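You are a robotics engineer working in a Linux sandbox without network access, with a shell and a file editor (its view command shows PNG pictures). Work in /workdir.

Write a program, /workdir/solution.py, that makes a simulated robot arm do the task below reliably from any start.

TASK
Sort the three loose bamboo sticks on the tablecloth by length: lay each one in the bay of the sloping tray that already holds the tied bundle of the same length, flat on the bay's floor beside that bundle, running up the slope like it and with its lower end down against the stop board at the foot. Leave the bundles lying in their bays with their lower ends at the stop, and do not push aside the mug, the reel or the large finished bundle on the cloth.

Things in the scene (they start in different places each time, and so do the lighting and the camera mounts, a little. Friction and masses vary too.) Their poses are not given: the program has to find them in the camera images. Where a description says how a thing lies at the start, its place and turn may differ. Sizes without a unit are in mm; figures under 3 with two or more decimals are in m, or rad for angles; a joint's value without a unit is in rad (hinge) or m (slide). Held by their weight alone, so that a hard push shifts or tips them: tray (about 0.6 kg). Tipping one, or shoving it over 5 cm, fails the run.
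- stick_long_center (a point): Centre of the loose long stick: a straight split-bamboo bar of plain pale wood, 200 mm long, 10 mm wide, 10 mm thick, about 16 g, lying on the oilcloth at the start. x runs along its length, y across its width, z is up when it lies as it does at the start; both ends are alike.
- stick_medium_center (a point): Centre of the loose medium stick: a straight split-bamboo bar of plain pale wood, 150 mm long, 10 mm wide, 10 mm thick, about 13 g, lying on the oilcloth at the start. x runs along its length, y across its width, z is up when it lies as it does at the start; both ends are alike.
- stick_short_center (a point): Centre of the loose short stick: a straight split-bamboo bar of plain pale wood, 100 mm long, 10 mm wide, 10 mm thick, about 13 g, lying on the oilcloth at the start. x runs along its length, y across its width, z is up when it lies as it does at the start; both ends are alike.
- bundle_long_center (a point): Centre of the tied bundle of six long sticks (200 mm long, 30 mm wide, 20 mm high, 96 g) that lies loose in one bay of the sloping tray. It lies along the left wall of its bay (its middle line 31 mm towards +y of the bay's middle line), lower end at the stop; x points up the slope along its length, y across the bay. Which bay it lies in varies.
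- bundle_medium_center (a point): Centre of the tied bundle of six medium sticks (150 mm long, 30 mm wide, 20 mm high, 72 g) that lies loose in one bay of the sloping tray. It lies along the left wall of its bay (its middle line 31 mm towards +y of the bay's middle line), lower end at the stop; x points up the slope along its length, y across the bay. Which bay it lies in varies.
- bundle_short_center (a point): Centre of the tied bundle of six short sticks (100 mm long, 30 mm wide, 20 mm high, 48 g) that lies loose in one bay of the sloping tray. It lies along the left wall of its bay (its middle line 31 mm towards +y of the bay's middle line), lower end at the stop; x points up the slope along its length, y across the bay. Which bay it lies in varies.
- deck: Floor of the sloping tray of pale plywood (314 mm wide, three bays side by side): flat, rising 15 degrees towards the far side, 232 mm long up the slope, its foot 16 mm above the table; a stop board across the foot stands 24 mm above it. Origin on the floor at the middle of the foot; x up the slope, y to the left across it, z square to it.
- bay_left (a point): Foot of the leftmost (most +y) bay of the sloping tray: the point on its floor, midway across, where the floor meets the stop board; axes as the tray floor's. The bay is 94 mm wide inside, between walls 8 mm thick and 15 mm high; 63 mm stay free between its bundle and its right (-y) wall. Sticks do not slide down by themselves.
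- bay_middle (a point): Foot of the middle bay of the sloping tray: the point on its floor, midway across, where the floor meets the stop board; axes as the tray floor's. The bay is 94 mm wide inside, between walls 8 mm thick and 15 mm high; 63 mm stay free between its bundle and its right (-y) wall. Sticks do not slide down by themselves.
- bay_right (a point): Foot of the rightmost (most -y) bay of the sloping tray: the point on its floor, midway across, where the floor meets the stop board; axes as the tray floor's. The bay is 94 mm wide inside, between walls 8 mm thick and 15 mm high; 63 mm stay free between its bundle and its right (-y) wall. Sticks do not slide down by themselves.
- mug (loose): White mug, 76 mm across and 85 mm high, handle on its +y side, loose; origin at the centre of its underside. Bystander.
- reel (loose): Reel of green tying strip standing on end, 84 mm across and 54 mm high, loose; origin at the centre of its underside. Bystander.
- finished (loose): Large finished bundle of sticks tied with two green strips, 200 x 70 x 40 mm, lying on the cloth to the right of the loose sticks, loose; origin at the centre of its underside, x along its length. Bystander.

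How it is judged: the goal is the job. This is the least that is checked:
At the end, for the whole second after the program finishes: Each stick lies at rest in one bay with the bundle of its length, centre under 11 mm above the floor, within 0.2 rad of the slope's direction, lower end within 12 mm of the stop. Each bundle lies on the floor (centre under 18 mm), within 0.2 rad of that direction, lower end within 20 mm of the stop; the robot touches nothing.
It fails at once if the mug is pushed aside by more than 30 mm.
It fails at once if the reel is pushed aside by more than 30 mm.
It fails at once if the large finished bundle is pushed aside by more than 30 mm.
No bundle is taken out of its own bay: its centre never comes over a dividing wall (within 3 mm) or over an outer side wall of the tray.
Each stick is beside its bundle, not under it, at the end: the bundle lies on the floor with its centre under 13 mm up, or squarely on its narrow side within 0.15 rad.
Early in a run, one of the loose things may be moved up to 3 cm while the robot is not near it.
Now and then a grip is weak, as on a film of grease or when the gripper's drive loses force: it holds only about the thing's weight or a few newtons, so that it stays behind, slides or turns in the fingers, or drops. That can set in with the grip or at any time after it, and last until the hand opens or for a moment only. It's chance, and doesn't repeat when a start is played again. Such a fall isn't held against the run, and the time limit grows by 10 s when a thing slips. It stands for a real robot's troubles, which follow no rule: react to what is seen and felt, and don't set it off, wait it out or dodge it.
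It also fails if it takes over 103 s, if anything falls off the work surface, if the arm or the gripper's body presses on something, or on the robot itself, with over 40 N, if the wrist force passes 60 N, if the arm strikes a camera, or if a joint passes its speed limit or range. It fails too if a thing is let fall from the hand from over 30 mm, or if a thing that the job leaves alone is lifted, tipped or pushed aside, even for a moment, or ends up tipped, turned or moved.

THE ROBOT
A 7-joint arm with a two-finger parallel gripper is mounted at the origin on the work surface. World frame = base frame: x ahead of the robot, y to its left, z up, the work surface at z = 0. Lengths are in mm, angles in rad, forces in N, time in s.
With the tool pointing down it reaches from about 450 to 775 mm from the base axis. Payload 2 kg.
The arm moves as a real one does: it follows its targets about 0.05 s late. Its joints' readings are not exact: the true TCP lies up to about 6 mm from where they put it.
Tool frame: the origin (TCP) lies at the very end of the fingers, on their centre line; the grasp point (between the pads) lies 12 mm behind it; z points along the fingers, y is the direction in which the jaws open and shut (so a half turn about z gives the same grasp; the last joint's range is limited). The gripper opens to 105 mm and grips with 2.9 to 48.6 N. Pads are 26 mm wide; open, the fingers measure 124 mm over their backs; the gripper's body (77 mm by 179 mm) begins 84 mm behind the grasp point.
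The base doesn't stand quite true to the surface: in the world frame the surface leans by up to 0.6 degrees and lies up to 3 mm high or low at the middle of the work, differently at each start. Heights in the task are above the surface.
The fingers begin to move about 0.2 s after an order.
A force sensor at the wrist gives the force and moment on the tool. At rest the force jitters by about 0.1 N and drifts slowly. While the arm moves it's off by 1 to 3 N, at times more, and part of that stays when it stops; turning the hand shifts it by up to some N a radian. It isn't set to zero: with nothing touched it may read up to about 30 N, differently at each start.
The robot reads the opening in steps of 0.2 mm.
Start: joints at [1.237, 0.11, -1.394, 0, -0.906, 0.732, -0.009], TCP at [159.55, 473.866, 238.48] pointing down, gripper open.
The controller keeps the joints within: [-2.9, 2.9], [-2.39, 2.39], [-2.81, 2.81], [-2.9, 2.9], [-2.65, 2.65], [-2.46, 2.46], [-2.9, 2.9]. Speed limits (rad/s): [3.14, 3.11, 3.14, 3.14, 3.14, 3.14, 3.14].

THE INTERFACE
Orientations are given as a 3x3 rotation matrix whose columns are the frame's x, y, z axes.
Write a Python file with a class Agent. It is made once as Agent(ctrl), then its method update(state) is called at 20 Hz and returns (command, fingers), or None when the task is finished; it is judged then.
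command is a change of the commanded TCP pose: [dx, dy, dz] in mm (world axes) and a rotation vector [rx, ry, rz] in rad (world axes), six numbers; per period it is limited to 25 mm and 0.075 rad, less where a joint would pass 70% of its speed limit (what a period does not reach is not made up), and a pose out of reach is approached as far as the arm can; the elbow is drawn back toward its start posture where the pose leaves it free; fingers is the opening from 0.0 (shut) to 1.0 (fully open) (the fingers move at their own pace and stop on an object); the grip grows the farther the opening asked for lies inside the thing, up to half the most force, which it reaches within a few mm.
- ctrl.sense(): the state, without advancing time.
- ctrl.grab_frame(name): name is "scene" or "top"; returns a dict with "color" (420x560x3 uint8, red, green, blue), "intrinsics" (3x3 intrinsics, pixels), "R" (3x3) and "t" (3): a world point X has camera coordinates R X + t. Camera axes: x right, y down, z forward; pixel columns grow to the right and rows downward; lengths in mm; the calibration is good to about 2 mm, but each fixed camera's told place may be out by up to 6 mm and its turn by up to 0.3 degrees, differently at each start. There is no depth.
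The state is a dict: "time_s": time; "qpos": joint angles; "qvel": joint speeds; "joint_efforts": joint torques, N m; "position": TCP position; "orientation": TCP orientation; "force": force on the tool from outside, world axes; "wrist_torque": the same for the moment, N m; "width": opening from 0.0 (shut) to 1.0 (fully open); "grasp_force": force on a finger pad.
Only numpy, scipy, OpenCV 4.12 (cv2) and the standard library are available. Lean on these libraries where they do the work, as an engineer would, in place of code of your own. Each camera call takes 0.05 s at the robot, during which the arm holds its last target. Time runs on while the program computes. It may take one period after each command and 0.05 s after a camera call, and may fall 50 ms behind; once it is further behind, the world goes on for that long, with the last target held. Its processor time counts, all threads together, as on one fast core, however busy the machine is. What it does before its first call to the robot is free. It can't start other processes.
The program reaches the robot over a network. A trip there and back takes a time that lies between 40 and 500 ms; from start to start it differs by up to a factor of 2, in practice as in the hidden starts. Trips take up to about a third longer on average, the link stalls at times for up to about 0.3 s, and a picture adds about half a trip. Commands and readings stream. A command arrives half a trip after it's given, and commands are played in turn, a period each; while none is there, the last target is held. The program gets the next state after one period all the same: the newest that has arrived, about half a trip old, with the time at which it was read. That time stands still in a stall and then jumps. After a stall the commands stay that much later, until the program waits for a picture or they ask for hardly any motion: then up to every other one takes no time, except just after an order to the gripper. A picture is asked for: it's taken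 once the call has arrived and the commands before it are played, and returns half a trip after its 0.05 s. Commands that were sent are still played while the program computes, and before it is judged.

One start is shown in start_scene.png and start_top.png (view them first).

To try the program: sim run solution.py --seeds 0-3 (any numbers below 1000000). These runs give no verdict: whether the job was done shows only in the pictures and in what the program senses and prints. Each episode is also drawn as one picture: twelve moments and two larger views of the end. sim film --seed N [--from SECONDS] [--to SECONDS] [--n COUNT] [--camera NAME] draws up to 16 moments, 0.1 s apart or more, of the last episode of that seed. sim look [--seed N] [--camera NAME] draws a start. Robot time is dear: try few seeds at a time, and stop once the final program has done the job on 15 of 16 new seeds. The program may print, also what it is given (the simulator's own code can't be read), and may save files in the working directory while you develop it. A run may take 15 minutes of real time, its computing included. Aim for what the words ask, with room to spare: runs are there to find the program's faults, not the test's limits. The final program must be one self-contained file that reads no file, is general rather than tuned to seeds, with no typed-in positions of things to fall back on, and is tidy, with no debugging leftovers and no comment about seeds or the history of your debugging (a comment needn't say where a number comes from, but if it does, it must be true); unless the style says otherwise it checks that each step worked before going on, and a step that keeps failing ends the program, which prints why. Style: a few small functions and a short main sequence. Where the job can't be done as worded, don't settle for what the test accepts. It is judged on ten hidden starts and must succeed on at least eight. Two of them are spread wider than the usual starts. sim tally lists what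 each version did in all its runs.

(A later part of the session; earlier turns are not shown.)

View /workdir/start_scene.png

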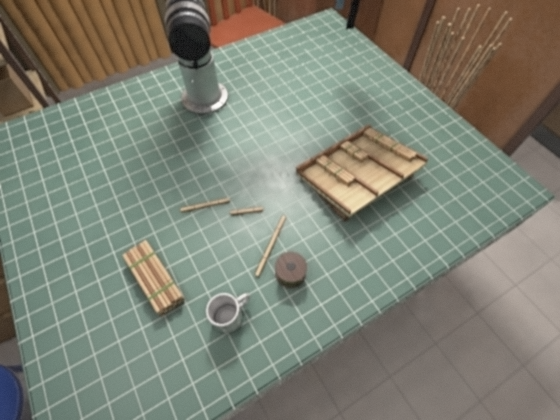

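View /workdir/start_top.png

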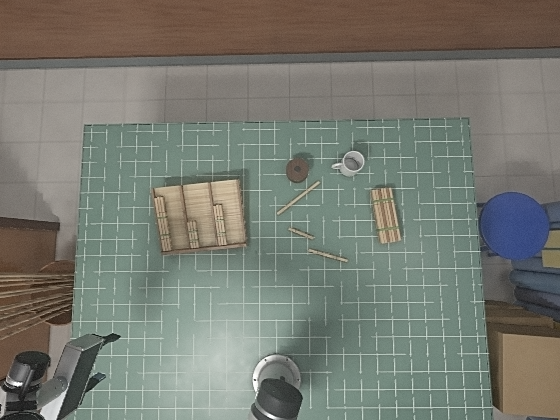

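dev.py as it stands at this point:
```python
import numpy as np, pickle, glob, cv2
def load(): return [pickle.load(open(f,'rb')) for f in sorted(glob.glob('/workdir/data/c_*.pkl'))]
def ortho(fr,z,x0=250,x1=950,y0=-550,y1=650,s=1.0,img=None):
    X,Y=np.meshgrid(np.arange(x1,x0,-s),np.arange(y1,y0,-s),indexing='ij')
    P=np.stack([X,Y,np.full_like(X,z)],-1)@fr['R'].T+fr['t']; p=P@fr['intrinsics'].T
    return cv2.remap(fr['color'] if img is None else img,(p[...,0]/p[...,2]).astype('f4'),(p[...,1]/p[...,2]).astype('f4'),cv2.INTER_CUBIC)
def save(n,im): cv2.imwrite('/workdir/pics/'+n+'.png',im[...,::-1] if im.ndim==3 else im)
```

```bash
cd /workdir; cat > probe.py <<'E'
import numpy as np, pickle
from scipy.spatial.transform import Rotation as Rot
def down(yaw,tilt=0):
    return (Rot.from_euler('z',yaw)*Rot.from_euler('y',-tilt)).as_matrix()@np.diag([-1.,1,-1])
class Agent:
    def __init__(s, ctrl):
        s.c=ctrl; s.log=[]; s.pics=[]; s.g=s.main(); s.f=1.0; s.tag=''
    def update(s, st):
        s.st=st
        try: c=next(s.g)
        except StopIteration:
            pickle.dump((s.log,s.pics),open('/workdir/data/probe.pkl','wb')); return None
        s.log.append((s.tag,st,s.p.copy(),s.R.copy(),s.f))
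        return c,s.f
    def step(s,p,R):
        c=np.r_[p-s.p,Rot.from_matrix(R@s.R.T).as_rotvec()]; s.p=p; s.R=R; yield c
    def wait(s,t):
        for _ in range(int(t*20)): yield np.zeros(6)
    def move(s,p,R,T,lin=False):
        p0,R0=s.p,s.R; w=Rot.from_matrix(R@R0.T).as_rotvec(); n=int(T*20)
        for i in range(1,n+1):
            u=i/n if lin else .5-.5*np.cos(np.pi*i/n)
            yield from s.step(p0+u*(np.array(p)-p0),Rot.from_rotvec(w*u).as_matrix()@R0)
    def pic(s):
        s.pics.append((s.st,{n:s.c.grab_frame(n) for n in('top','scene')}))
    def main(s):
        s.p=s.st['position'].copy(); s.R=s.st['orientation'].copy()
        s.tag='go'; s.f=.3
        yield from s.move([480,200,200],down(0,.26),1.5); yield from s.wait(.7); s.pic()
        s.tag='near'
        yield from s.move([400,0,120],down(0,.26),1.5); yield from s.wait(.7); s.pic()
        yield from s.move([380,0,50],down(1.4),1.5); yield from s.wait(.7); s.pic()
        s.tag='rot'
        yield from s.move([420,-60,50],down(-1.5),2.5); yield from s.wait(.7); s.pic()
        yield from s.move([400,-60,15],down(0),1.5); yield from s.wait(1)
        s.tag='touch'; f0=s.st['force'][2]
        while s.st['force'][2]-f0<5 and s.p[2]>-12: yield from s.step(s.p-[0,0,.25],s.R)
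        s.tag='hold'; yield from s.wait(1)
        s.tag='up'; yield from s.move(s.p+[0,0,8],s.R,1.5,True); s.pic()
        s.tag='slide'
        yield from s.move(s.p+[0,0,20],s.R,.5); yield from s.wait(1)
        yield from s.move(s.p+[20,0,0],s.R,2,True); yield from s.wait(1)
        yield from s.move(s.p-[10,0,0],s.R,2,True); yield from s.wait(1)
        s.tag='far'; s.f=0
        yield from s.move(s.p+[0,0,130],s.R,.7)
        yield from s.move([700,-350,150],down(0),2); yield from s.wait(.7); s.pic()
        yield from s.move([640,440,150],down(0,.26),3); yield from s.wait(.7); s.pic()
E
sim run probe.py --seeds 0; python3 -c "
from dev import *
np.set_printoptions(precision=2,suppress=True,linewidth=200)
L,P=pickle.load(open('data/probe.pkl','rb'))
for i,(t,st,p,R,f) in enumerate(L):
  if i%4==0 or t in('hold',): print(i,t,'%.2f'%st['time_s'],p,st['position']-p,st['force']-L[0][1]['force'],st['qpos'],'%.1f'%(st['width']*105))
save('p',np.vstack([np.hstack([p[1][n]['color'] for p in P[:4]]) for n in('top','scene')]+[np.hstack([p[1][n]['color'] for p in P[3:7]]) for n in('top','scene')]))
"; ls pics
```

View /workdir/pics/p.png

```text
seed 0: ran (36.31 s)
  peaks (forces smoothed over 0.04 s; joint_speed as a share of its limit): {'wrist_N': 15.78, 'joint_speed': 0.49}
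seed 0 drawn, picture: /workdir/pics/film_13_0.png
1 run
0 go 0.00 [160.33 472.9  237.8 ] [-0.88  0.75  0.1 ] [0. 0. 0.] [ 1.24  0.11 -1.39  0.   -0.91  0.73 -0.01] 105.0
4 go 0.14 [180.92 455.32 235.36] [-21.5   18.28   2.76] [-0.11  0.41 -0.01] [ 1.24  0.11 -1.39  0.   -0.91  0.73 -0.01] 105.0
8 go 0.36 [225.52 417.25 230.09] [-46.46  40.89   6.49] [-1.23  2.32  0.8 ] [ 1.2   0.07 -1.44 -0.01 -0.91  0.7   0.03] 94.2
12 go 0.56 [286.4  365.27 222.89] [-68.73  60.2    9.45] [-1.    1.83 -1.18] [ 1.11  0.01 -1.51 -0.03 -0.91  0.66  0.09] 60.4
16 go 0.72 [353.05 308.38 215.01] [-89.03  76.58  12.08] [-1.47 -0.93  0.15] [ 1.   -0.05 -1.58 -0.05 -0.91  0.61  0.17] 35.2
20 go 0.94 [413.93 256.4  207.81] [-76.56  63.02  10.19] [-0.54 -1.35 -1.19] [ 0.82 -0.1  -1.66 -0.08 -0.9   0.55  0.27] 31.5
24 go 1.14 [458.53 218.33 202.54] [-57.8   47.09   9.99] [0.76 0.41 0.46] [ 0.66 -0.1  -1.69 -0.1  -0.87  0.51  0.37] 31.5
28 go 1.33 [479.12 200.75 200.1 ] [-32.18  23.59   6.03] [-0.55 -0.36 -0.32] [ 0.55 -0.08 -1.69 -0.11 -0.84  0.48  0.45] 31.5
32 go 1.56 [480. 200. 200.] [-5.01 -0.43  0.1 ] [ 0.33 -0.4   0.22] [ 0.48 -0.05 -1.68 -0.12 -0.82  0.46  0.5 ] 31.5
36 go 1.75 [480. 200. 200.] [-0.91 -0.85  0.58] [ 0.45 -0.15 -0.14] [ 0.48 -0.04 -1.68 -0.12 -0.82  0.46  0.5 ] 31.5
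40 go 1.95 [480. 200. 200.] [-0.07 -0.4   0.65] [ 0.59 -0.27 -0.06] [ 0.48 -0.04 -1.67 -0.12 -0.82  0.46  0.5 ] 31.5
44 near 2.16 [479.78 199.45 199.78] [0.6  0.12 0.81] [ 0.19 -0.23 -0.17] [ 0.48 -0.04 -1.67 -0.13 -0.82  0.46  0.5 ] 31.5
48 near 2.77 [474.64 186.6  194.64] [ 6.04 12.95  6.01] [ 0.3  -0.31 -0.16] [ 0.48 -0.04 -1.67 -0.13 -0.82  0.46  0.5 ] 31.5
52 near 2.98 [463.51 158.78 183.51] [13.95 31.62 12.78] [ 0.45 -0.4   0.46] [ 0.47 -0.06 -1.7  -0.13 -0.82  0.45  0.48] 31.5
56 near 3.17 [448.32 120.79 168.32] [18.95 42.1  17.95] [ 0.23 -0.24 -0.45] [ 0.42 -0.11 -1.77 -0.11 -0.82  0.42  0.44] 31.5
60 near 3.37 [431.68  79.21 151.68] [21.51 48.48 20.89] [ 0.29 -0.87  0.03] [ 0.35 -0.18 -1.86 -0.1  -0.83  0.38  0.36] 31.5
64 near 3.58 [416.49  41.22 136.49] [18.99 41.78 18.35] [ 0.29 -0.48 -0.02] [ 0.24 -0.25 -1.95 -0.07 -0.84  0.34  0.25] 31.5
68 near 3.78 [405.36  13.4  125.36] [14.57 30.36 14.02] [ 0.41 -0.87  0.86] [ 0.13 -0.3  -2.03 -0.04 -0.85  0.3   0.14] 31.5
72 near 3.98 [400.22   0.55 120.22] [ 8.34 14.66  7.9 ] [ 0.01 -0.73 -0.12] [ 0.04 -0.33 -2.08 -0.02 -0.85  0.28  0.04] 31.5
76 near 4.17 [400.   0. 120.] [1.91 0.38 1.77] [ 0.24 -1.03  0.03] [-0.01 -0.35 -2.1  -0.   -0.85  0.27 -0.01] 31.5
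80 near 4.38 [400.   0. 120.] [ 0.84 -0.19  0.89] [ 0.35 -0.2  -0.03] [-0.01 -0.35 -2.1   0.   -0.85  0.27 -0.02] 31.5
84 near 4.58 [400.   0. 120.] [0.88 0.12 0.88] [ 0.48 -0.3   0.01] [-0.01 -0.35 -2.1   0.   -0.85  0.27 -0.02] 31.5
88 near 4.77 [399.95   0.   119.81] [0.48 0.23 0.79] [ 0.25 -0.44  0.06] [-0.01 -0.35 -2.1   0.   -0.85  0.27 -0.02] 31.5
92 near 5.40 [398.66   0.   115.31] [0.79 0.56 5.07] [ 0.19  0.07 -0.26] [-0.01 -0.35 -2.11  0.   -0.85  0.28 -0.02] 31.5
96 near 5.61 [395.88   0.   105.57] [ 1.75  0.85 11.58] [0.54 0.11 0.74] [-0.03 -0.34 -2.11  0.02 -0.85  0.28 -0.13] 31.5
100 near 5.81 [392.08   0.    92.28] [-0.07  0.84 12.6 ] [ 0.84 -0.6   0.73] [-0.05 -0.31 -2.1   0.05 -0.85  0.29 -0.36] 31.5
104 near 6.00 [387.92   0.    77.72] [ 0.64  0.65 14.84] [1.35 0.38 0.6 ] [-0.07 -0.25 -2.08  0.06 -0.84  0.31 -0.63] 31.5
108 near 6.21 [384.12   0.    64.43] [ 0.37  0.86 13.76] [-0.69 -0.79  0.58] [-0.07 -0.19 -2.06  0.06 -0.84  0.34 -0.92] 31.5
112 near 6.40 [381.34   0.    54.69] [-0.57  0.74 10.52] [-0.17  0.09 -0.6 ] [-0.06 -0.13 -2.03  0.05 -0.83  0.36 -1.15] 31.5
116 near 6.61 [380.05   0.    50.19] [-2.46  0.83  4.4 ] [-0.36 -0.07 -0.09] [-0.03 -0.08 -2.02  0.02 -0.82  0.37 -1.33] 31.5
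120 near 6.81 [380.   0.  50.] [-3.79  0.74 -0.32] [-0.12 -0.2  -0.22] [-0.02 -0.06 -2.01  0.01 -0.82  0.37 -1.41] 31.5
124 near 7.00 [380.   0.  50.] [-1.2   0.18  0.44] [-0.15  0.2   0.12] [-0.02 -0.06 -2.01  0.   -0.82  0.37 -1.41] 31.5
128 near 7.21 [380.   0.  50.] [-0.33  0.33  0.56] [-0.23  0.2   0.03] [-0.01 -0.06 -2.01  0.   -0.82  0.37 -1.41] 31.5
132 rot 7.41 [380.04  -0.06  50.  ] [-0.13  0.4   0.52] [-0.21  0.11 -0.01] [-0.01 -0.06 -2.01  0.   -0.82  0.37 -1.41] 31.5
136 rot 8.02 [380.98  -1.47  50.  ] [-0.85  1.7   0.58] [-0.17 -0.07 -0.08] [-0.01 -0.06 -2.01  0.   -0.82  0.37 -1.41] 31.5
140 rot 8.21 [383.11  -4.67  50.  ] [-2.1   4.88  0.61] [-0.86  0.5   0.34] [-0.01 -0.06 -2.    0.   -0.82  0.37 -1.36] 31.5
144 rot 8.42 [386.31  -9.46  50.  ] [-3.47  8.52  0.6 ] [-0.41  0.02  0.4 ] [-0.02 -0.05 -2.    0.   -0.82  0.37 -1.22] 31.5
148 rot 8.62 [390.36 -15.55  50.  ] [-4.21  9.93  0.6 ] [ 0.07 -1.13 -0.68] [-0.03 -0.04 -1.99  0.   -0.81  0.38 -1.  ] 31.5
152 rot 8.82 [395.03 -22.54  50.  ] [-4.82 11.05  0.58] [ 0.18  0.36 -1.44] [-0.04 -0.03 -1.98  0.   -0.81  0.38 -0.72] 31.5
156 rot 9.02 [400. -30.  50.] [-5.31 12.02  0.57] [ 0.11 -0.23  0.59] [-0.06 -0.02 -1.97  0.   -0.81  0.38 -0.45] 31.5
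160 rot 9.21 [404.97 -37.46  50.  ] [-5.57 12.06  0.53] [-0.51 -1.31 -0.93] [-0.07 -0.   -1.96  0.   -0.8   0.39 -0.18] 31.5
164 rot 9.42 [409.64 -44.45  50.  ] [-4.95 11.28  0.52] [ 0.38 -0.49  0.87] [-0.09  0.01 -1.94 -0.   -0.8   0.39  0.11] 31.5
168 rot 9.62 [413.69 -50.54  50.  ] [-4.48 10.81  0.49] [ 1.54 -0.49  0.49] [-0.11  0.02 -1.93 -0.   -0.79  0.39  0.36] 31.5
172 rot 9.82 [416.89 -55.33  50.  ] [-3.66  9.78  0.56] [ 0.84 -0.43 -0.14] [-0.12  0.04 -1.92 -0.   -0.79  0.4   0.64] 31.5
176 rot 10.03 [419.02 -58.53  50.  ] [-2.3   7.89  0.52] [ 0.05  0.49 -1.12] [-0.13  0.05 -1.9  -0.   -0.79  0.4   0.88] 31.5
180 rot 10.22 [419.96 -59.94  50.  ] [-0.87  5.83  0.53] [-0.58 -0.43  0.04] [-0.14  0.06 -1.9  -0.   -0.79  0.4   1.04] 31.5
184 rot 10.41 [420. -60.  50.] [0.35 3.99 0.5 ] [-0.33 -0.45  0.18] [-0.14  0.06 -1.89 -0.   -0.79  0.4   1.13] 31.5
188 rot 10.61 [420. -60.  50.] [0.37 2.06 0.54] [ 0.15 -0.88 -0.01] [-0.15  0.06 -1.89 -0.   -0.79  0.4   1.14] 31.5
192 rot 10.82 [420. -60.  50.] [0.17 0.37 0.54] [ 0.02 -1.    0.02] [-0.15  0.06 -1.89 -0.   -0.79  0.4   1.15] 31.5
196 rot 11.02 [419.95 -60.    49.9 ] [0.17 0.04 0.65] [ 0.12 -0.77  0.03] [-0.15  0.06 -1.89 -0.   -0.79  0.4   1.15] 31.5
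200 rot 11.62 [418.66 -60.    47.66] [1.46 0.03 2.89] [-0.11 -0.93  0.26] [-0.15  0.06 -1.89 -0.   -0.79  0.4   1.14] 31.5
204 rot 11.83 [415.88 -60.    42.79] [ 4.73 -0.09  7.77] [-0.34 -1.16 -0.04] [-0.15  0.06 -1.89 -0.   -0.79  0.4   1.05] 31.5
208 rot 12.04 [412.08 -60.    36.14] [ 6.74 -0.48 10.78] [ 0.02 -1.03 -0.4 ] [-0.15  0.06 -1.9  -0.   -0.78  0.39  0.84] 31.5
212 rot 12.24 [407.92 -60.    28.86] [ 7.22 -0.65 11.49] [ 0.54 -0.07 -0.23] [-0.15  0.06 -1.92 -0.   -0.78  0.38  0.56] 31.5
216 rot 12.44 [404.12 -60.    22.21] [ 7.02 -0.79 11.12] [-0.66 -0.08  0.72] [-0.16  0.06 -1.94 -0.   -0.77  0.37  0.26] 31.5
220 rot 12.62 [401.34 -60.    17.34] [ 6.15 -0.93  9.58] [ 0.16 -0.2   0.21] [-0.16  0.06 -1.95 -0.   -0.77  0.36 -0.01] 31.5
224 rot 12.84 [400.05 -60.    15.1 ] [ 4.18 -1.05  6.26] [-0.28 -0.16  0.21] [-0.16  0.06 -1.97 -0.   -0.76  0.35 -0.24] 31.5
228 rot 13.04 [400. -60.  15.] [ 2.86 -1.07  3.93] [ 0.6  -0.43  0.38] [-0.16  0.06 -1.97 -0.   -0.76  0.34 -0.34] 31.5
232 rot 13.22 [400. -60.  15.] [ 1.48 -0.84  2.21] [ 0.29 -0.34  0.21] [-0.16  0.06 -1.98 -0.   -0.76  0.34 -0.35] 31.5
236 rot 13.43 [400. -60.  15.] [ 0.31 -0.72  1.05] [ 0.09 -0.13  0.22] [-0.16  0.06 -1.98 -0.   -0.76  0.34 -0.35] 31.5
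240 rot 13.61 [400. -60.  15.] [ 0.15 -0.64  0.81] [ 0.29 -0.15  0.13] [-0.16  0.06 -1.98 -0.   -0.76  0.34 -0.35] 31.5
244 rot 13.84 [400. -60.  15.] [0.06 0.03 0.61] [ 0.36 -0.28  0.02] [-0.16  0.06 -1.98 -0.   -0.76  0.34 -0.35] 31.5
248 touch 14.03 [400.   -60.    14.25] [0.12 0.14 1.37] [ 0.32 -0.22  0.08] [-0.16  0.06 -1.98  0.   -0.76  0.34 -0.35] 31.5
252 touch 14.22 [400.   -60.    13.25] [0.2  0.17 1.85] [ 0.44 -0.07  0.06] [-0.16  0.06 -1.98  0.   -0.76  0.34 -0.35] 31.5
256 touch 14.43 [400.   -60.    12.25] [0.03 0.16 1.67] [ 0.32 -0.29 -0.  ] [-0.16  0.07 -1.98  0.   -0.76  0.34 -0.35] 31.5
260 touch 14.63 [400.   -60.    11.25] [0.08 0.2  1.66] [ 0.35 -0.47 -0.02] [-0.16  0.07 -1.98  0.   -0.75  0.33 -0.35] 31.5
264 touch 14.82 [400.   -60.    10.25] [0.07 0.21 1.76] [ 0.28 -0.2   0.15] [-0.16  0.07 -1.98  0.   -0.75  0.33 -0.35] 31.5
268 touch 15.01 [400.   -60.     9.25] [0.14 0.19 1.84] [ 0.19 -0.35  0.02] [-0.16  0.07 -1.98  0.   -0.75  0.33 -0.35] 31.5
272 touch 15.24 [400.   -60.     8.25] [0.07 0.19 1.63] [ 0.47 -0.15  0.07] [-0.16  0.07 -1.99  0.   -0.75  0.33 -0.35] 31.5
276 touch 15.43 [400.   -60.     7.25] [0.11 0.21 1.73] [ 0.49 -0.29  0.18] [-0.16  0.08 -1.99  0.   -0.75  0.33 -0.35] 31.5
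280 touch 15.64 [400.   -60.     6.25] [0.09 0.2  1.63] [ 0.61 -0.43  0.05] [-0.16  0.08 -1.99  0.   -0.75  0.33 -0.35] 31.5
284 touch 15.84 [400.   -60.     5.25] [0.09 0.22 1.62] [ 0.44 -0.09 -0.  ] [-0.16  0.08 -1.99  0.   -0.75  0.33 -0.35] 31.5
288 touch 16.03 [400.   -60.     4.25] [0.08 0.17 1.67] [ 0.5  -0.22  0.21] [-0.16  0.08 -1.99  0.   -0.74  0.33 -0.35] 31.5
291 hold 16.18 [400.   -60.     3.75] [0.12 0.17 1.53] [-0.55 -0.28  5.5 ] [-0.16  0.08 -1.99  0.   -0.74  0.32 -0.35] 31.5
292 hold 16.23 [400.   -60.     3.75] [0.07 0.21 1.46] [-0.64 -0.29  9.27] [-0.16  0.08 -1.99  0.   -0.74  0.32 -0.35] 31.5
293 hold 16.28 [400.   -60.     3.75] [0.07 0.21 1.47] [-0.89 -0.3  10.95] [-0.16  0.08 -1.99  0.   -0.74  0.32 -0.35] 31.5
294 hold 16.34 [400.   -60.     3.75] [0.09 0.18 1.48] [-2.03 -0.26 15.44] [-0.16  0.08 -1.99  0.   -0.74  0.33 -0.35] 31.5
295 hold 16.38 [400.   -60.     3.75] [0.09 0.2  1.46] [-2.14 -0.23 15.79] [-0.16  0.08 -1.99  0.   -0.74  0.33 -0.35] 31.5
296 hold 16.40 [400.   -60.     3.75] [0.1  0.21 1.48] [-2.17 -0.27 15.67] [-0.16  0.08 -1.99  0.   -0.74  0.32 -0.35] 31.5
297 hold 16.48 [400.   -60.     3.75] [0.05 0.2  1.45] [-2.06 -0.3  15.7 ] [-0.16  0.08 -1.99  0.   -0.74  0.33 -0.35] 31.5
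298 hold 16.54 [400.   -60.     3.75] [0.11 0.17 1.46] [-2.14 -0.28 15.7 ] [-0.16  0.08 -1.99  0.   -0.74  0.32 -0.35] 31.5
299 hold 16.58 [400.   -60.     3.75] [0.09 0.21 1.46] [-2.09 -0.21 15.77] [-0.16  0.08 -1.99  0.   -0.74  0.32 -0.35] 31.5
300 hold 16.63 [400.   -60.     3.75] [0.12 0.2  1.46] [-2.11 -0.31 15.74] [-0.16  0.08 -1.99  0.   -0.74  0.32 -0.35] 31.5
301 hold 16.68 [400.   -60.     3.75] [0.09 0.21 1.46] [-2.08 -0.24 15.75] [-0.16  0.08 -1.99  0.   -0.74  0.33 -0.35] 31.5
302 hold 16.74 [400.   -60.     3.75] [0.11 0.2  1.46] [-2.09 -0.29 15.74] [-0.16  0.08 -1.99  0.   -0.74  0.33 -0.35] 31.5
303 hold 16.77 [400.   -60.     3.75] [0.08 0.19 1.46] [-2.14 -0.31 15.72] [-0.16  0.08 -1.99  0.   -0.74  0.33 -0.35] 31.5
304 hold 16.82 [400.   -60.     3.75] [0.1  0.22 1.46] [-2.08 -0.26 15.74] [-0.16  0.08 -1.99  0.   -0.74  0.32 -0.35] 31.5
305 hold 16.88 [400.   -60.     3.75] [0.11 0.2  1.47] [-2.04 -0.25 15.73] [-0.16  0.08 -1.99  0.   -0.74  0.33 -0.35] 31.5
306 hold 16.94 [400.   -60.     3.75] [0.13 0.2  1.48] [-2.2  -0.24 15.71] [-0.16  0.08 -1.99  0.   -0.74  0.32 -0.35] 31.5
307 hold 16.98 [400.   -60.     3.75] [0.13 0.19 1.46] [-2.11 -0.25 15.72] [-0.16  0.08 -1.99  0.   -0.74  0.32 -0.35] 31.5
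308 hold 17.04 [400.   -60.     3.75] [0.13 0.18 1.47] [-2.21 -0.31 15.79] [-0.16  0.08 -1.99  0.   -0.74  0.32 -0.35] 31.5
309 hold 17.09 [400.   -60.     3.75] [0.07 0.21 1.45] [-2.09 -0.26 15.8 ] [-0.16  0.08 -1.99  0.   -0.74  0.32 -0.35] 31.5
310 hold 17.13 [400.   -60.     3.75] [0.12 0.21 1.48] [-2.09 -0.23 15.76] [-0.16  0.08 -1.99  0.   -0.74  0.33 -0.35] 31.5
312 up 17.24 [400.   -60.     4.28] [0.09 0.2  0.94] [-2.04 -0.19 15.76] [-0.16  0.08 -1.99  0.   -0.74  0.33 -0.35] 31.5
316 up 17.44 [400.   -60.     5.35] [ 0.1   0.19 -0.13] [-2.12 -0.25 15.69] [-0.16  0.08 -1.99  0.   -0.74  0.33 -0.35] 31.5
320 up 17.64 [400.   -60.     6.42] [ 0.1   0.19 -1.19] [-2.07 -0.26 15.71] [-0.16  0.08 -1.99  0.   -0.74  0.33 -0.35] 31.5
324 up 17.82 [400.   -60.     7.48] [ 0.15  0.19 -2.24] [-2.03 -0.28 15.68] [-0.16  0.08 -1.99  0.   -0.74  0.32 -0.35] 31.5
328 up 18.03 [400.   -60.     8.55] [ 0.1   0.19 -3.32] [-2.08 -0.23 15.75] [-0.16  0.08 -1.99  0.   -0.74  0.33 -0.35] 31.5
332 up 18.23 [400.   -60.     9.62] [ 0.11  0.22 -4.34] [-0.41 -0.35  2.08] [-0.16  0.08 -1.99  0.   -0.74  0.33 -0.35] 31.5
336 up 18.38 [400.   -60.    10.68] [-0.89  0.35 -4.33] [ 0.49 -0.08  0.46] [-0.16  0.08 -1.99  0.   -0.75  0.33 -0.35] 31.5
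340 up 18.63 [400.   -60.    11.75] [-1.1   0.39 -2.49] [ 0.24  0.03 -0.27] [-0.16  0.07 -1.99  0.   -0.75  0.33 -0.35] 31.5
344 slide 19.33 [400.   -60.    18.66] [ 0.07  0.25 -6.26] [ 0.31 -0.38 -0.45] [-0.16  0.07 -1.98  0.   -0.75  0.33 -0.35] 31.5
348 slide 19.52 [400.   -60.    29.84] [ -0.55   0.3  -11.95] [ 0.24 -0.55 -0.32] [-0.16  0.06 -1.98  0.   -0.76  0.34 -0.35] 31.5
352 slide 19.71 [400.   -60.    31.75] [ 0.66  0.11 -2.  ] [ 0.23 -0.45  0.22] [-0.16  0.04 -1.97  0.   -0.77  0.36 -0.35] 31.5
356 slide 19.93 [400.   -60.    31.75] [0.81 0.1  1.5 ] [ 0.27 -0.16 -0.14] [-0.16  0.03 -1.96  0.   -0.78  0.36 -0.35] 31.5
360 slide 20.12 [400.   -60.    31.75] [0.83 0.08 1.51] [ 0.25 -0.17  0.03] [-0.16  0.03 -1.96  0.   -0.78  0.36 -0.35] 31.5
364 slide 20.33 [400.   -60.    31.75] [0.84 0.07 1.51] [ 0.34 -0.14 -0.02] [-0.16  0.03 -1.96  0.   -0.78  0.36 -0.35] 31.5
368 slide 20.52 [400.   -60.    31.75] [0.84 0.08 1.51] [ 0.39 -0.16  0.02] [-0.16  0.03 -1.96  0.   -0.78  0.36 -0.35] 31.5
372 slide 20.73 [401.   -60.    31.75] [-0.16  0.08  1.5 ] [ 0.35 -0.07 -0.04] [-0.16  0.03 -1.96  0.   -0.78  0.36 -0.35] 31.5
376 slide 20.92 [403.   -60.    31.75] [-2.61  0.18  0.73] [ 0.06 -0.35 -0.43] [-0.16  0.04 -1.96  0.   -0.78  0.36 -0.35] 31.5
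380 slide 21.12 [405.   -60.    31.75] [-3.98  0.06 -0.18] [ 0.51 -0.05  0.17] [-0.16  0.04 -1.96  0.   -0.78  0.36 -0.35] 31.5
384 slide 21.32 [407.   -60.    31.75] [-3.84 -0.29  0.29] [ 0.09 -0.17 -0.04] [-0.16  0.05 -1.95  0.   -0.78  0.37 -0.35] 31.5
388 slide 21.52 [409.   -60.    31.75] [-2.79 -0.8   0.47] [ 0.06  0.09 -0.08] [-0.16  0.05 -1.95  0.   -0.77  0.37 -0.35] 31.5
392 slide 21.73 [411.   -60.    31.75] [-2.39 -0.64  0.53] [ 0.34 -0.13  0.22] [-0.16  0.06 -1.94  0.   -0.77  0.37 -0.35] 31.5
396 slide 21.93 [413.   -60.    31.75] [-2.03  0.01  0.58] [ 0.38 -0.13  0.55] [-0.16  0.06 -1.94  0.   -0.77  0.37 -0.35] 31.5
400 slide 22.11 [415.   -60.    31.75] [-2.22  0.18  0.57] [ 0.38 -0.3   0.13] [-0.15  0.07 -1.93  0.   -0.77  0.37 -0.35] 31.5
404 slide 22.15 [417.   -60.    31.75] [-3.81  0.2   0.59] [ 0.25 -0.12 -0.19] [-0.15  0.07 -1.93  0.   -0.77  0.37 -0.35] 31.5
408 slide 22.52 [419.   -60.    31.75] [-3.96  0.18  0.57] [0.25 0.13 0.16] [-0.15  0.07 -1.93  0.   -0.77  0.37 -0.35] 31.5
412 slide 22.73 [420.   -60.    31.75] [-2.47  0.22  0.6 ] [ 0.14 -0.12  0.27] [-0.15  0.08 -1.92  0.   -0.77  0.37 -0.34] 31.5
416 slide 22.93 [420.   -60.    31.75] [-0.59  0.31  0.59] [0.19 0.07 0.37] [-0.15  0.08 -1.91  0.   -0.77  0.38 -0.34] 31.5
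420 slide 23.12 [420.   -60.    31.75] [0.3  0.29 0.55] [ 0.22 -0.32  0.24] [-0.15  0.09 -1.91  0.   -0.77  0.38 -0.34] 31.5
424 slide 23.32 [420.   -60.    31.75] [0.27 0.28 0.54] [ 0.28 -0.25  0.16] [-0.15  0.09 -1.91  0.   -0.77  0.38 -0.34] 31.5
428 slide 23.52 [420.   -60.    31.75] [0.28 0.28 0.55] [ 0.21 -0.2   0.13] [-0.15  0.09 -1.91  0.   -0.77  0.38 -0.34] 31.5
432 slide 23.72 [419.5  -60.    31.75] [0.81 0.26 0.57] [ 0.24 -0.21  0.14] [-0.15  0.09 -1.91  0.   -0.77  0.38 -0.34] 31.5
436 slide 23.93 [418.5  -60.    31.75] [1.83 0.28 0.57] [ 0.29 -0.33  0.09] [-0.15  0.09 -1.91  0.   -0.77  0.38 -0.34] 31.5
440 slide 24.06 [417.5  -60.    31.75] [2.82 0.26 0.56] [ 0.25 -0.32  0.1 ] [-0.15  0.09 -1.91  0.   -0.77  0.38 -0.34] 31.5
444 slide 24.32 [416.5  -60.    31.75] [3.24 0.33 0.91] [ 0.32 -0.33  0.44] [-0.15  0.08 -1.91  0.   -0.77  0.38 -0.34] 31.5
448 slide 24.50 [415.5  -60.    31.75] [2.88 0.55 0.73] [ 0.2  -0.43  0.01] [-0.15  0.08 -1.92  0.   -0.77  0.38 -0.34] 31.5
452 slide 24.73 [414.5  -60.    31.75] [2.38 0.79 0.62] [-0.1  -0.03  0.15] [-0.15  0.08 -1.92  0.   -0.77  0.37 -0.34] 31.5
456 slide 24.92 [413.5  -60.    31.75] [2.42 0.95 0.65] [ 0.33 -0.12 -0.01] [-0.15  0.08 -1.92  0.   -0.77  0.37 -0.34] 31.5
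460 slide 25.13 [412.5  -60.    31.75] [2.33 1.1  0.62] [ 0.41 -0.22 -0.02] [-0.15  0.07 -1.93  0.   -0.77  0.37 -0.35] 31.5
464 slide 25.32 [411.5  -60.    31.75] [2.23 0.78 0.58] [ 0.22 -0.13  0.15] [-0.15  0.07 -1.93  0.   -0.77  0.37 -0.35] 31.5
468 slide 25.52 [410.5  -60.    31.75] [2.19 0.31 0.57] [ 0.55 -0.29 -0.06] [-0.15  0.07 -1.93  0.   -0.77  0.37 -0.35] 31.5
472 slide 25.72 [410.   -60.    31.75] [1.71 0.23 0.57] [ 0.18 -0.03  0.14] [-0.16  0.07 -1.93  0.   -0.77  0.37 -0.35] 31.5
476 slide 25.78 [410.   -60.    31.75] [1.38 0.24 0.57] [0.45 0.   0.2 ] [-0.16  0.06 -1.93  0.   -0.77  0.37 -0.35] 31.5
480 slide 26.12 [410.   -60.    31.75] [0.02 0.24 0.61] [ 0.47 -0.2   0.26] [-0.16  0.06 -1.94  0.   -0.77  0.37 -0.35] 31.5
484 slide 26.32 [410.   -60.    31.75] [-0.    0.21  0.59] [ 0.39 -0.2   0.18] [-0.16  0.06 -1.94  0.   -0.77  0.37 -0.35] 31.5
488 slide 26.52 [410.   -60.    31.75] [-0.    0.21  0.61] [ 0.43 -0.12  0.21] [-0.16  0.06 -1.94  0.   -0.77  0.37 -0.35] 31.5
492 far 26.72 [410.   -60.    38.19] [ 0.03  0.22 -5.83] [ 0.5  -0.18  0.16] [-0.16  0.06 -1.94  0.   -0.77  0.37 -0.35] 31.5
496 far 26.92 [410.   -60.    82.29] [ -0.91   0.34 -48.78] [ 1.23  0.07 -0.84] [-0.16  0.06 -1.94  0.   -0.78  0.37 -0.35] 31.5
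500 far 27.12 [410.   -60.   137.28] [  1.83  -0.04 -78.2 ] [ 1.49 -0.19  1.19] [-0.16  0.02 -1.91  0.   -0.8   0.4  -0.35] 16.7
504 far 27.33 [410.   -60.   161.75] [ -5.12   1.06 -83.55] [ 0.15  0.61 -2.12] [-0.16 -0.   -1.89  0.   -0.83  0.44 -0.35] 0.4
508 far 27.52 [417.1  -67.1  161.46] [ -7.27   7.37 -25.67] [1.26 0.27 1.17] [-0.16 -0.07 -1.8   0.   -0.89  0.52 -0.35] 0.4
512 far 27.70 [437.69 -87.69 160.63] [-26.63  27.77   1.74] [ 0.38 -0.18  0.79] [-0.16 -0.09 -1.76  0.   -0.91  0.55 -0.35] 0.4
516 far 27.93 [ 469.77 -119.77  159.33] [-55.31  53.59   3.62] [-0.9  -0.64 -0.25] [-0.17 -0.07 -1.74  0.   -0.91  0.56 -0.36] 0.4
520 far 28.12 [ 510.19 -160.19  157.69] [-74.69  73.83   3.78] [0.22 0.85 0.42] [-0.21 -0.   -1.68  0.   -0.89  0.57 -0.4 ] 0.4
524 far 28.32 [ 555.   -205.    155.88] [-88.1   86.88   4.03] [-0.3   0.87  0.37] [-0.26  0.1  -1.59  0.   -0.86  0.6  -0.45] 0.4
528 far 28.42 [ 599.81 -249.81  154.06] [-115.35  114.03    5.06] [-1.35 -0.46  1.12] [-0.28  0.15 -1.53  0.   -0.84  0.62 -0.47] 0.4
532 far 28.73 [ 640.23 -290.23  152.42] [-87.05  85.66   3.07] [ 2.25 -2.88 -0.01] [-0.36  0.38 -1.28  0.   -0.78  0.71 -0.55] 0.4
536 far 28.90 [ 672.31 -322.31  151.12] [-91.25  89.79   4.38] [ 0.4  -0.39  0.24] [-0.39  0.48 -1.15  0.   -0.75  0.77 -0.58] 0.4
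540 far 29.12 [ 692.9  -342.9   150.29] [-63.78  61.76   1.94] [ 2.09 -0.43  0.07] [-0.43  0.66 -0.91  0.   -0.7   0.88 -0.62] 0.4
544 far 29.33 [ 700. -350.  150.] [-35.06  32.87   0.55] [ 1.08 -0.08  1.16] [-0.45  0.81 -0.7   0.   -0.65  0.99 -0.64] 0.4
548 far 29.53 [ 700. -350.  150.] [-11.77   9.52  -0.94] [ 0.38  0.9  -1.11] [-0.47  0.93 -0.53  0.   -0.59  1.1  -0.65] 0.4
552 far 29.73 [ 700. -350.  150.] [-1.38 -0.63 -1.81] [ 0.45 -0.33 -0.23] [-0.47  0.99 -0.44  0.   -0.56  1.16 -0.66] 0.4
556 far 29.93 [ 700. -350.  150.] [-0.02 -1.36 -1.03] [ 0.54  0.14 -0.26] [-0.47  0.99 -0.44  0.   -0.55  1.16 -0.66] 0.4
560 far 30.80 [ 699.84 -347.84  150.  ] [-0.36 -3.19  0.56] [ 0.29 -0.17  0.02] [-0.47  0.98 -0.45  0.   -0.53  1.17 -0.66] 0.4
564 far 30.99 [ 698.53 -330.67  150.  ] [  0.07 -17.97   0.27] [ 0.06 -0.27  0.6 ] [-0.47  0.98 -0.46  0.   -0.53  1.17 -0.66] 0.4
568 far 31.18 [ 695.98 -297.08  150.  ] [  3.74 -37.59   0.61] [ 0.34 -0.47  0.24] [-0.45  0.94 -0.52  0.   -0.54  1.13 -0.64] 0.4
572 far 31.39 [ 692.29 -248.54  150.  ] [  5.09 -53.7    1.5 ] [-0.27 -0.71  0.25] [-0.42  0.86 -0.64  0.01 -0.57  1.06 -0.61] 0.4
576 far 31.59 [ 687.63 -187.18  150.  ] [  6.25 -68.88   1.54] [-0.09 -0.82  0.1 ] [-0.37  0.77 -0.77  0.01 -0.59  0.97 -0.56] 0.4
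580 far 31.79 [ 682.2  -115.66  150.  ] [  7.2  -80.24   1.9 ] [ 1.24  0.62 -0.58] [-0.29  0.67 -0.91  0.02 -0.62  0.89 -0.48] 0.4
584 far 31.82 [676.24 -37.13 150.  ] [  12.53 -150.51    1.92] [1.82 0.1  0.19] [-0.28  0.66 -0.92  0.02 -0.62  0.88 -0.47] 0.4
588 far 32.19 [670.  45. 150.] [  13.68 -149.66    0.19] [ 0.69 -1.88 -0.15] [-0.17  0.57 -1.06  0.02 -0.64  0.79 -0.35] 0.4
592 far 32.40 [663.76 127.13 150.  ] [  12.64 -143.29    1.07] [0.36 0.11 0.86] [-0.04  0.5  -1.15  0.01 -0.65  0.73 -0.22] 0.4
596 far 32.58 [657.8  205.66 150.  ] [  12.34 -145.84    0.99] [0.2  0.2  0.58] [ 0.09  0.47 -1.2  -0.   -0.65  0.69 -0.1 ] 0.4
600 far 32.79 [652.37 277.18 150.  ] [   8.48 -132.47    0.94] [ 0.46 -0.49  1.93] [ 0.23  0.46 -1.21 -0.03 -0.65  0.67  0.05] 0.4
604 far 32.98 [647.71 338.54 150.  ] [   5.25 -123.58    0.91] [ 0.65 -0.38  0.05] [ 0.34  0.48 -1.19 -0.06 -0.64  0.66  0.17] 0.4
608 far 33.19 [644.02 387.08 150.  ] [  4.91 -95.75   1.03] [1.67 0.58 0.65] [ 0.46  0.53 -1.13 -0.09 -0.62  0.67  0.29] 0.4
612 far 33.40 [641.47 420.67 150.  ] [  2.85 -68.4    0.76] [-0.15  0.34  0.56] [ 0.56  0.58 -1.06 -0.12 -0.61  0.69  0.39] 0.4
616 far 33.60 [640.16 437.84 150.  ] [  0.82 -40.61   0.65] [ 1.09  0.04 -0.07] [ 0.62  0.64 -0.99 -0.14 -0.6   0.72  0.45] 0.4
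620 far 33.80 [640. 440. 150.] [ -0.21 -13.38   0.8 ] [ 1.41 -0.48  0.93] [ 0.66  0.68 -0.93 -0.16 -0.58  0.74  0.49] 0.4
624 far 33.99 [640. 440. 150.] [-0.39 -0.24  0.41] [ 0.45 -0.11  0.36] [ 0.68  0.7  -0.9  -0.16 -0.58  0.76  0.51] 0.4
628 far 34.20 [640. 440. 150.] [-0.1   0.28  0.46] [ 0.46 -0.28  0.12] [ 0.68  0.7  -0.9  -0.17 -0.58  0.76  0.51] 0.4
632 far 34.39 [640. 440. 150.] [0.34 0.44 1.08] [ 0.22 -0.44  0.16] [ 0.68  0.7  -0.9  -0.17 -0.58  0.76  0.51] 0.4
film_13_0.png
look_1.png
look_2.png
o0.png
o1.png
p.png
z.png
```

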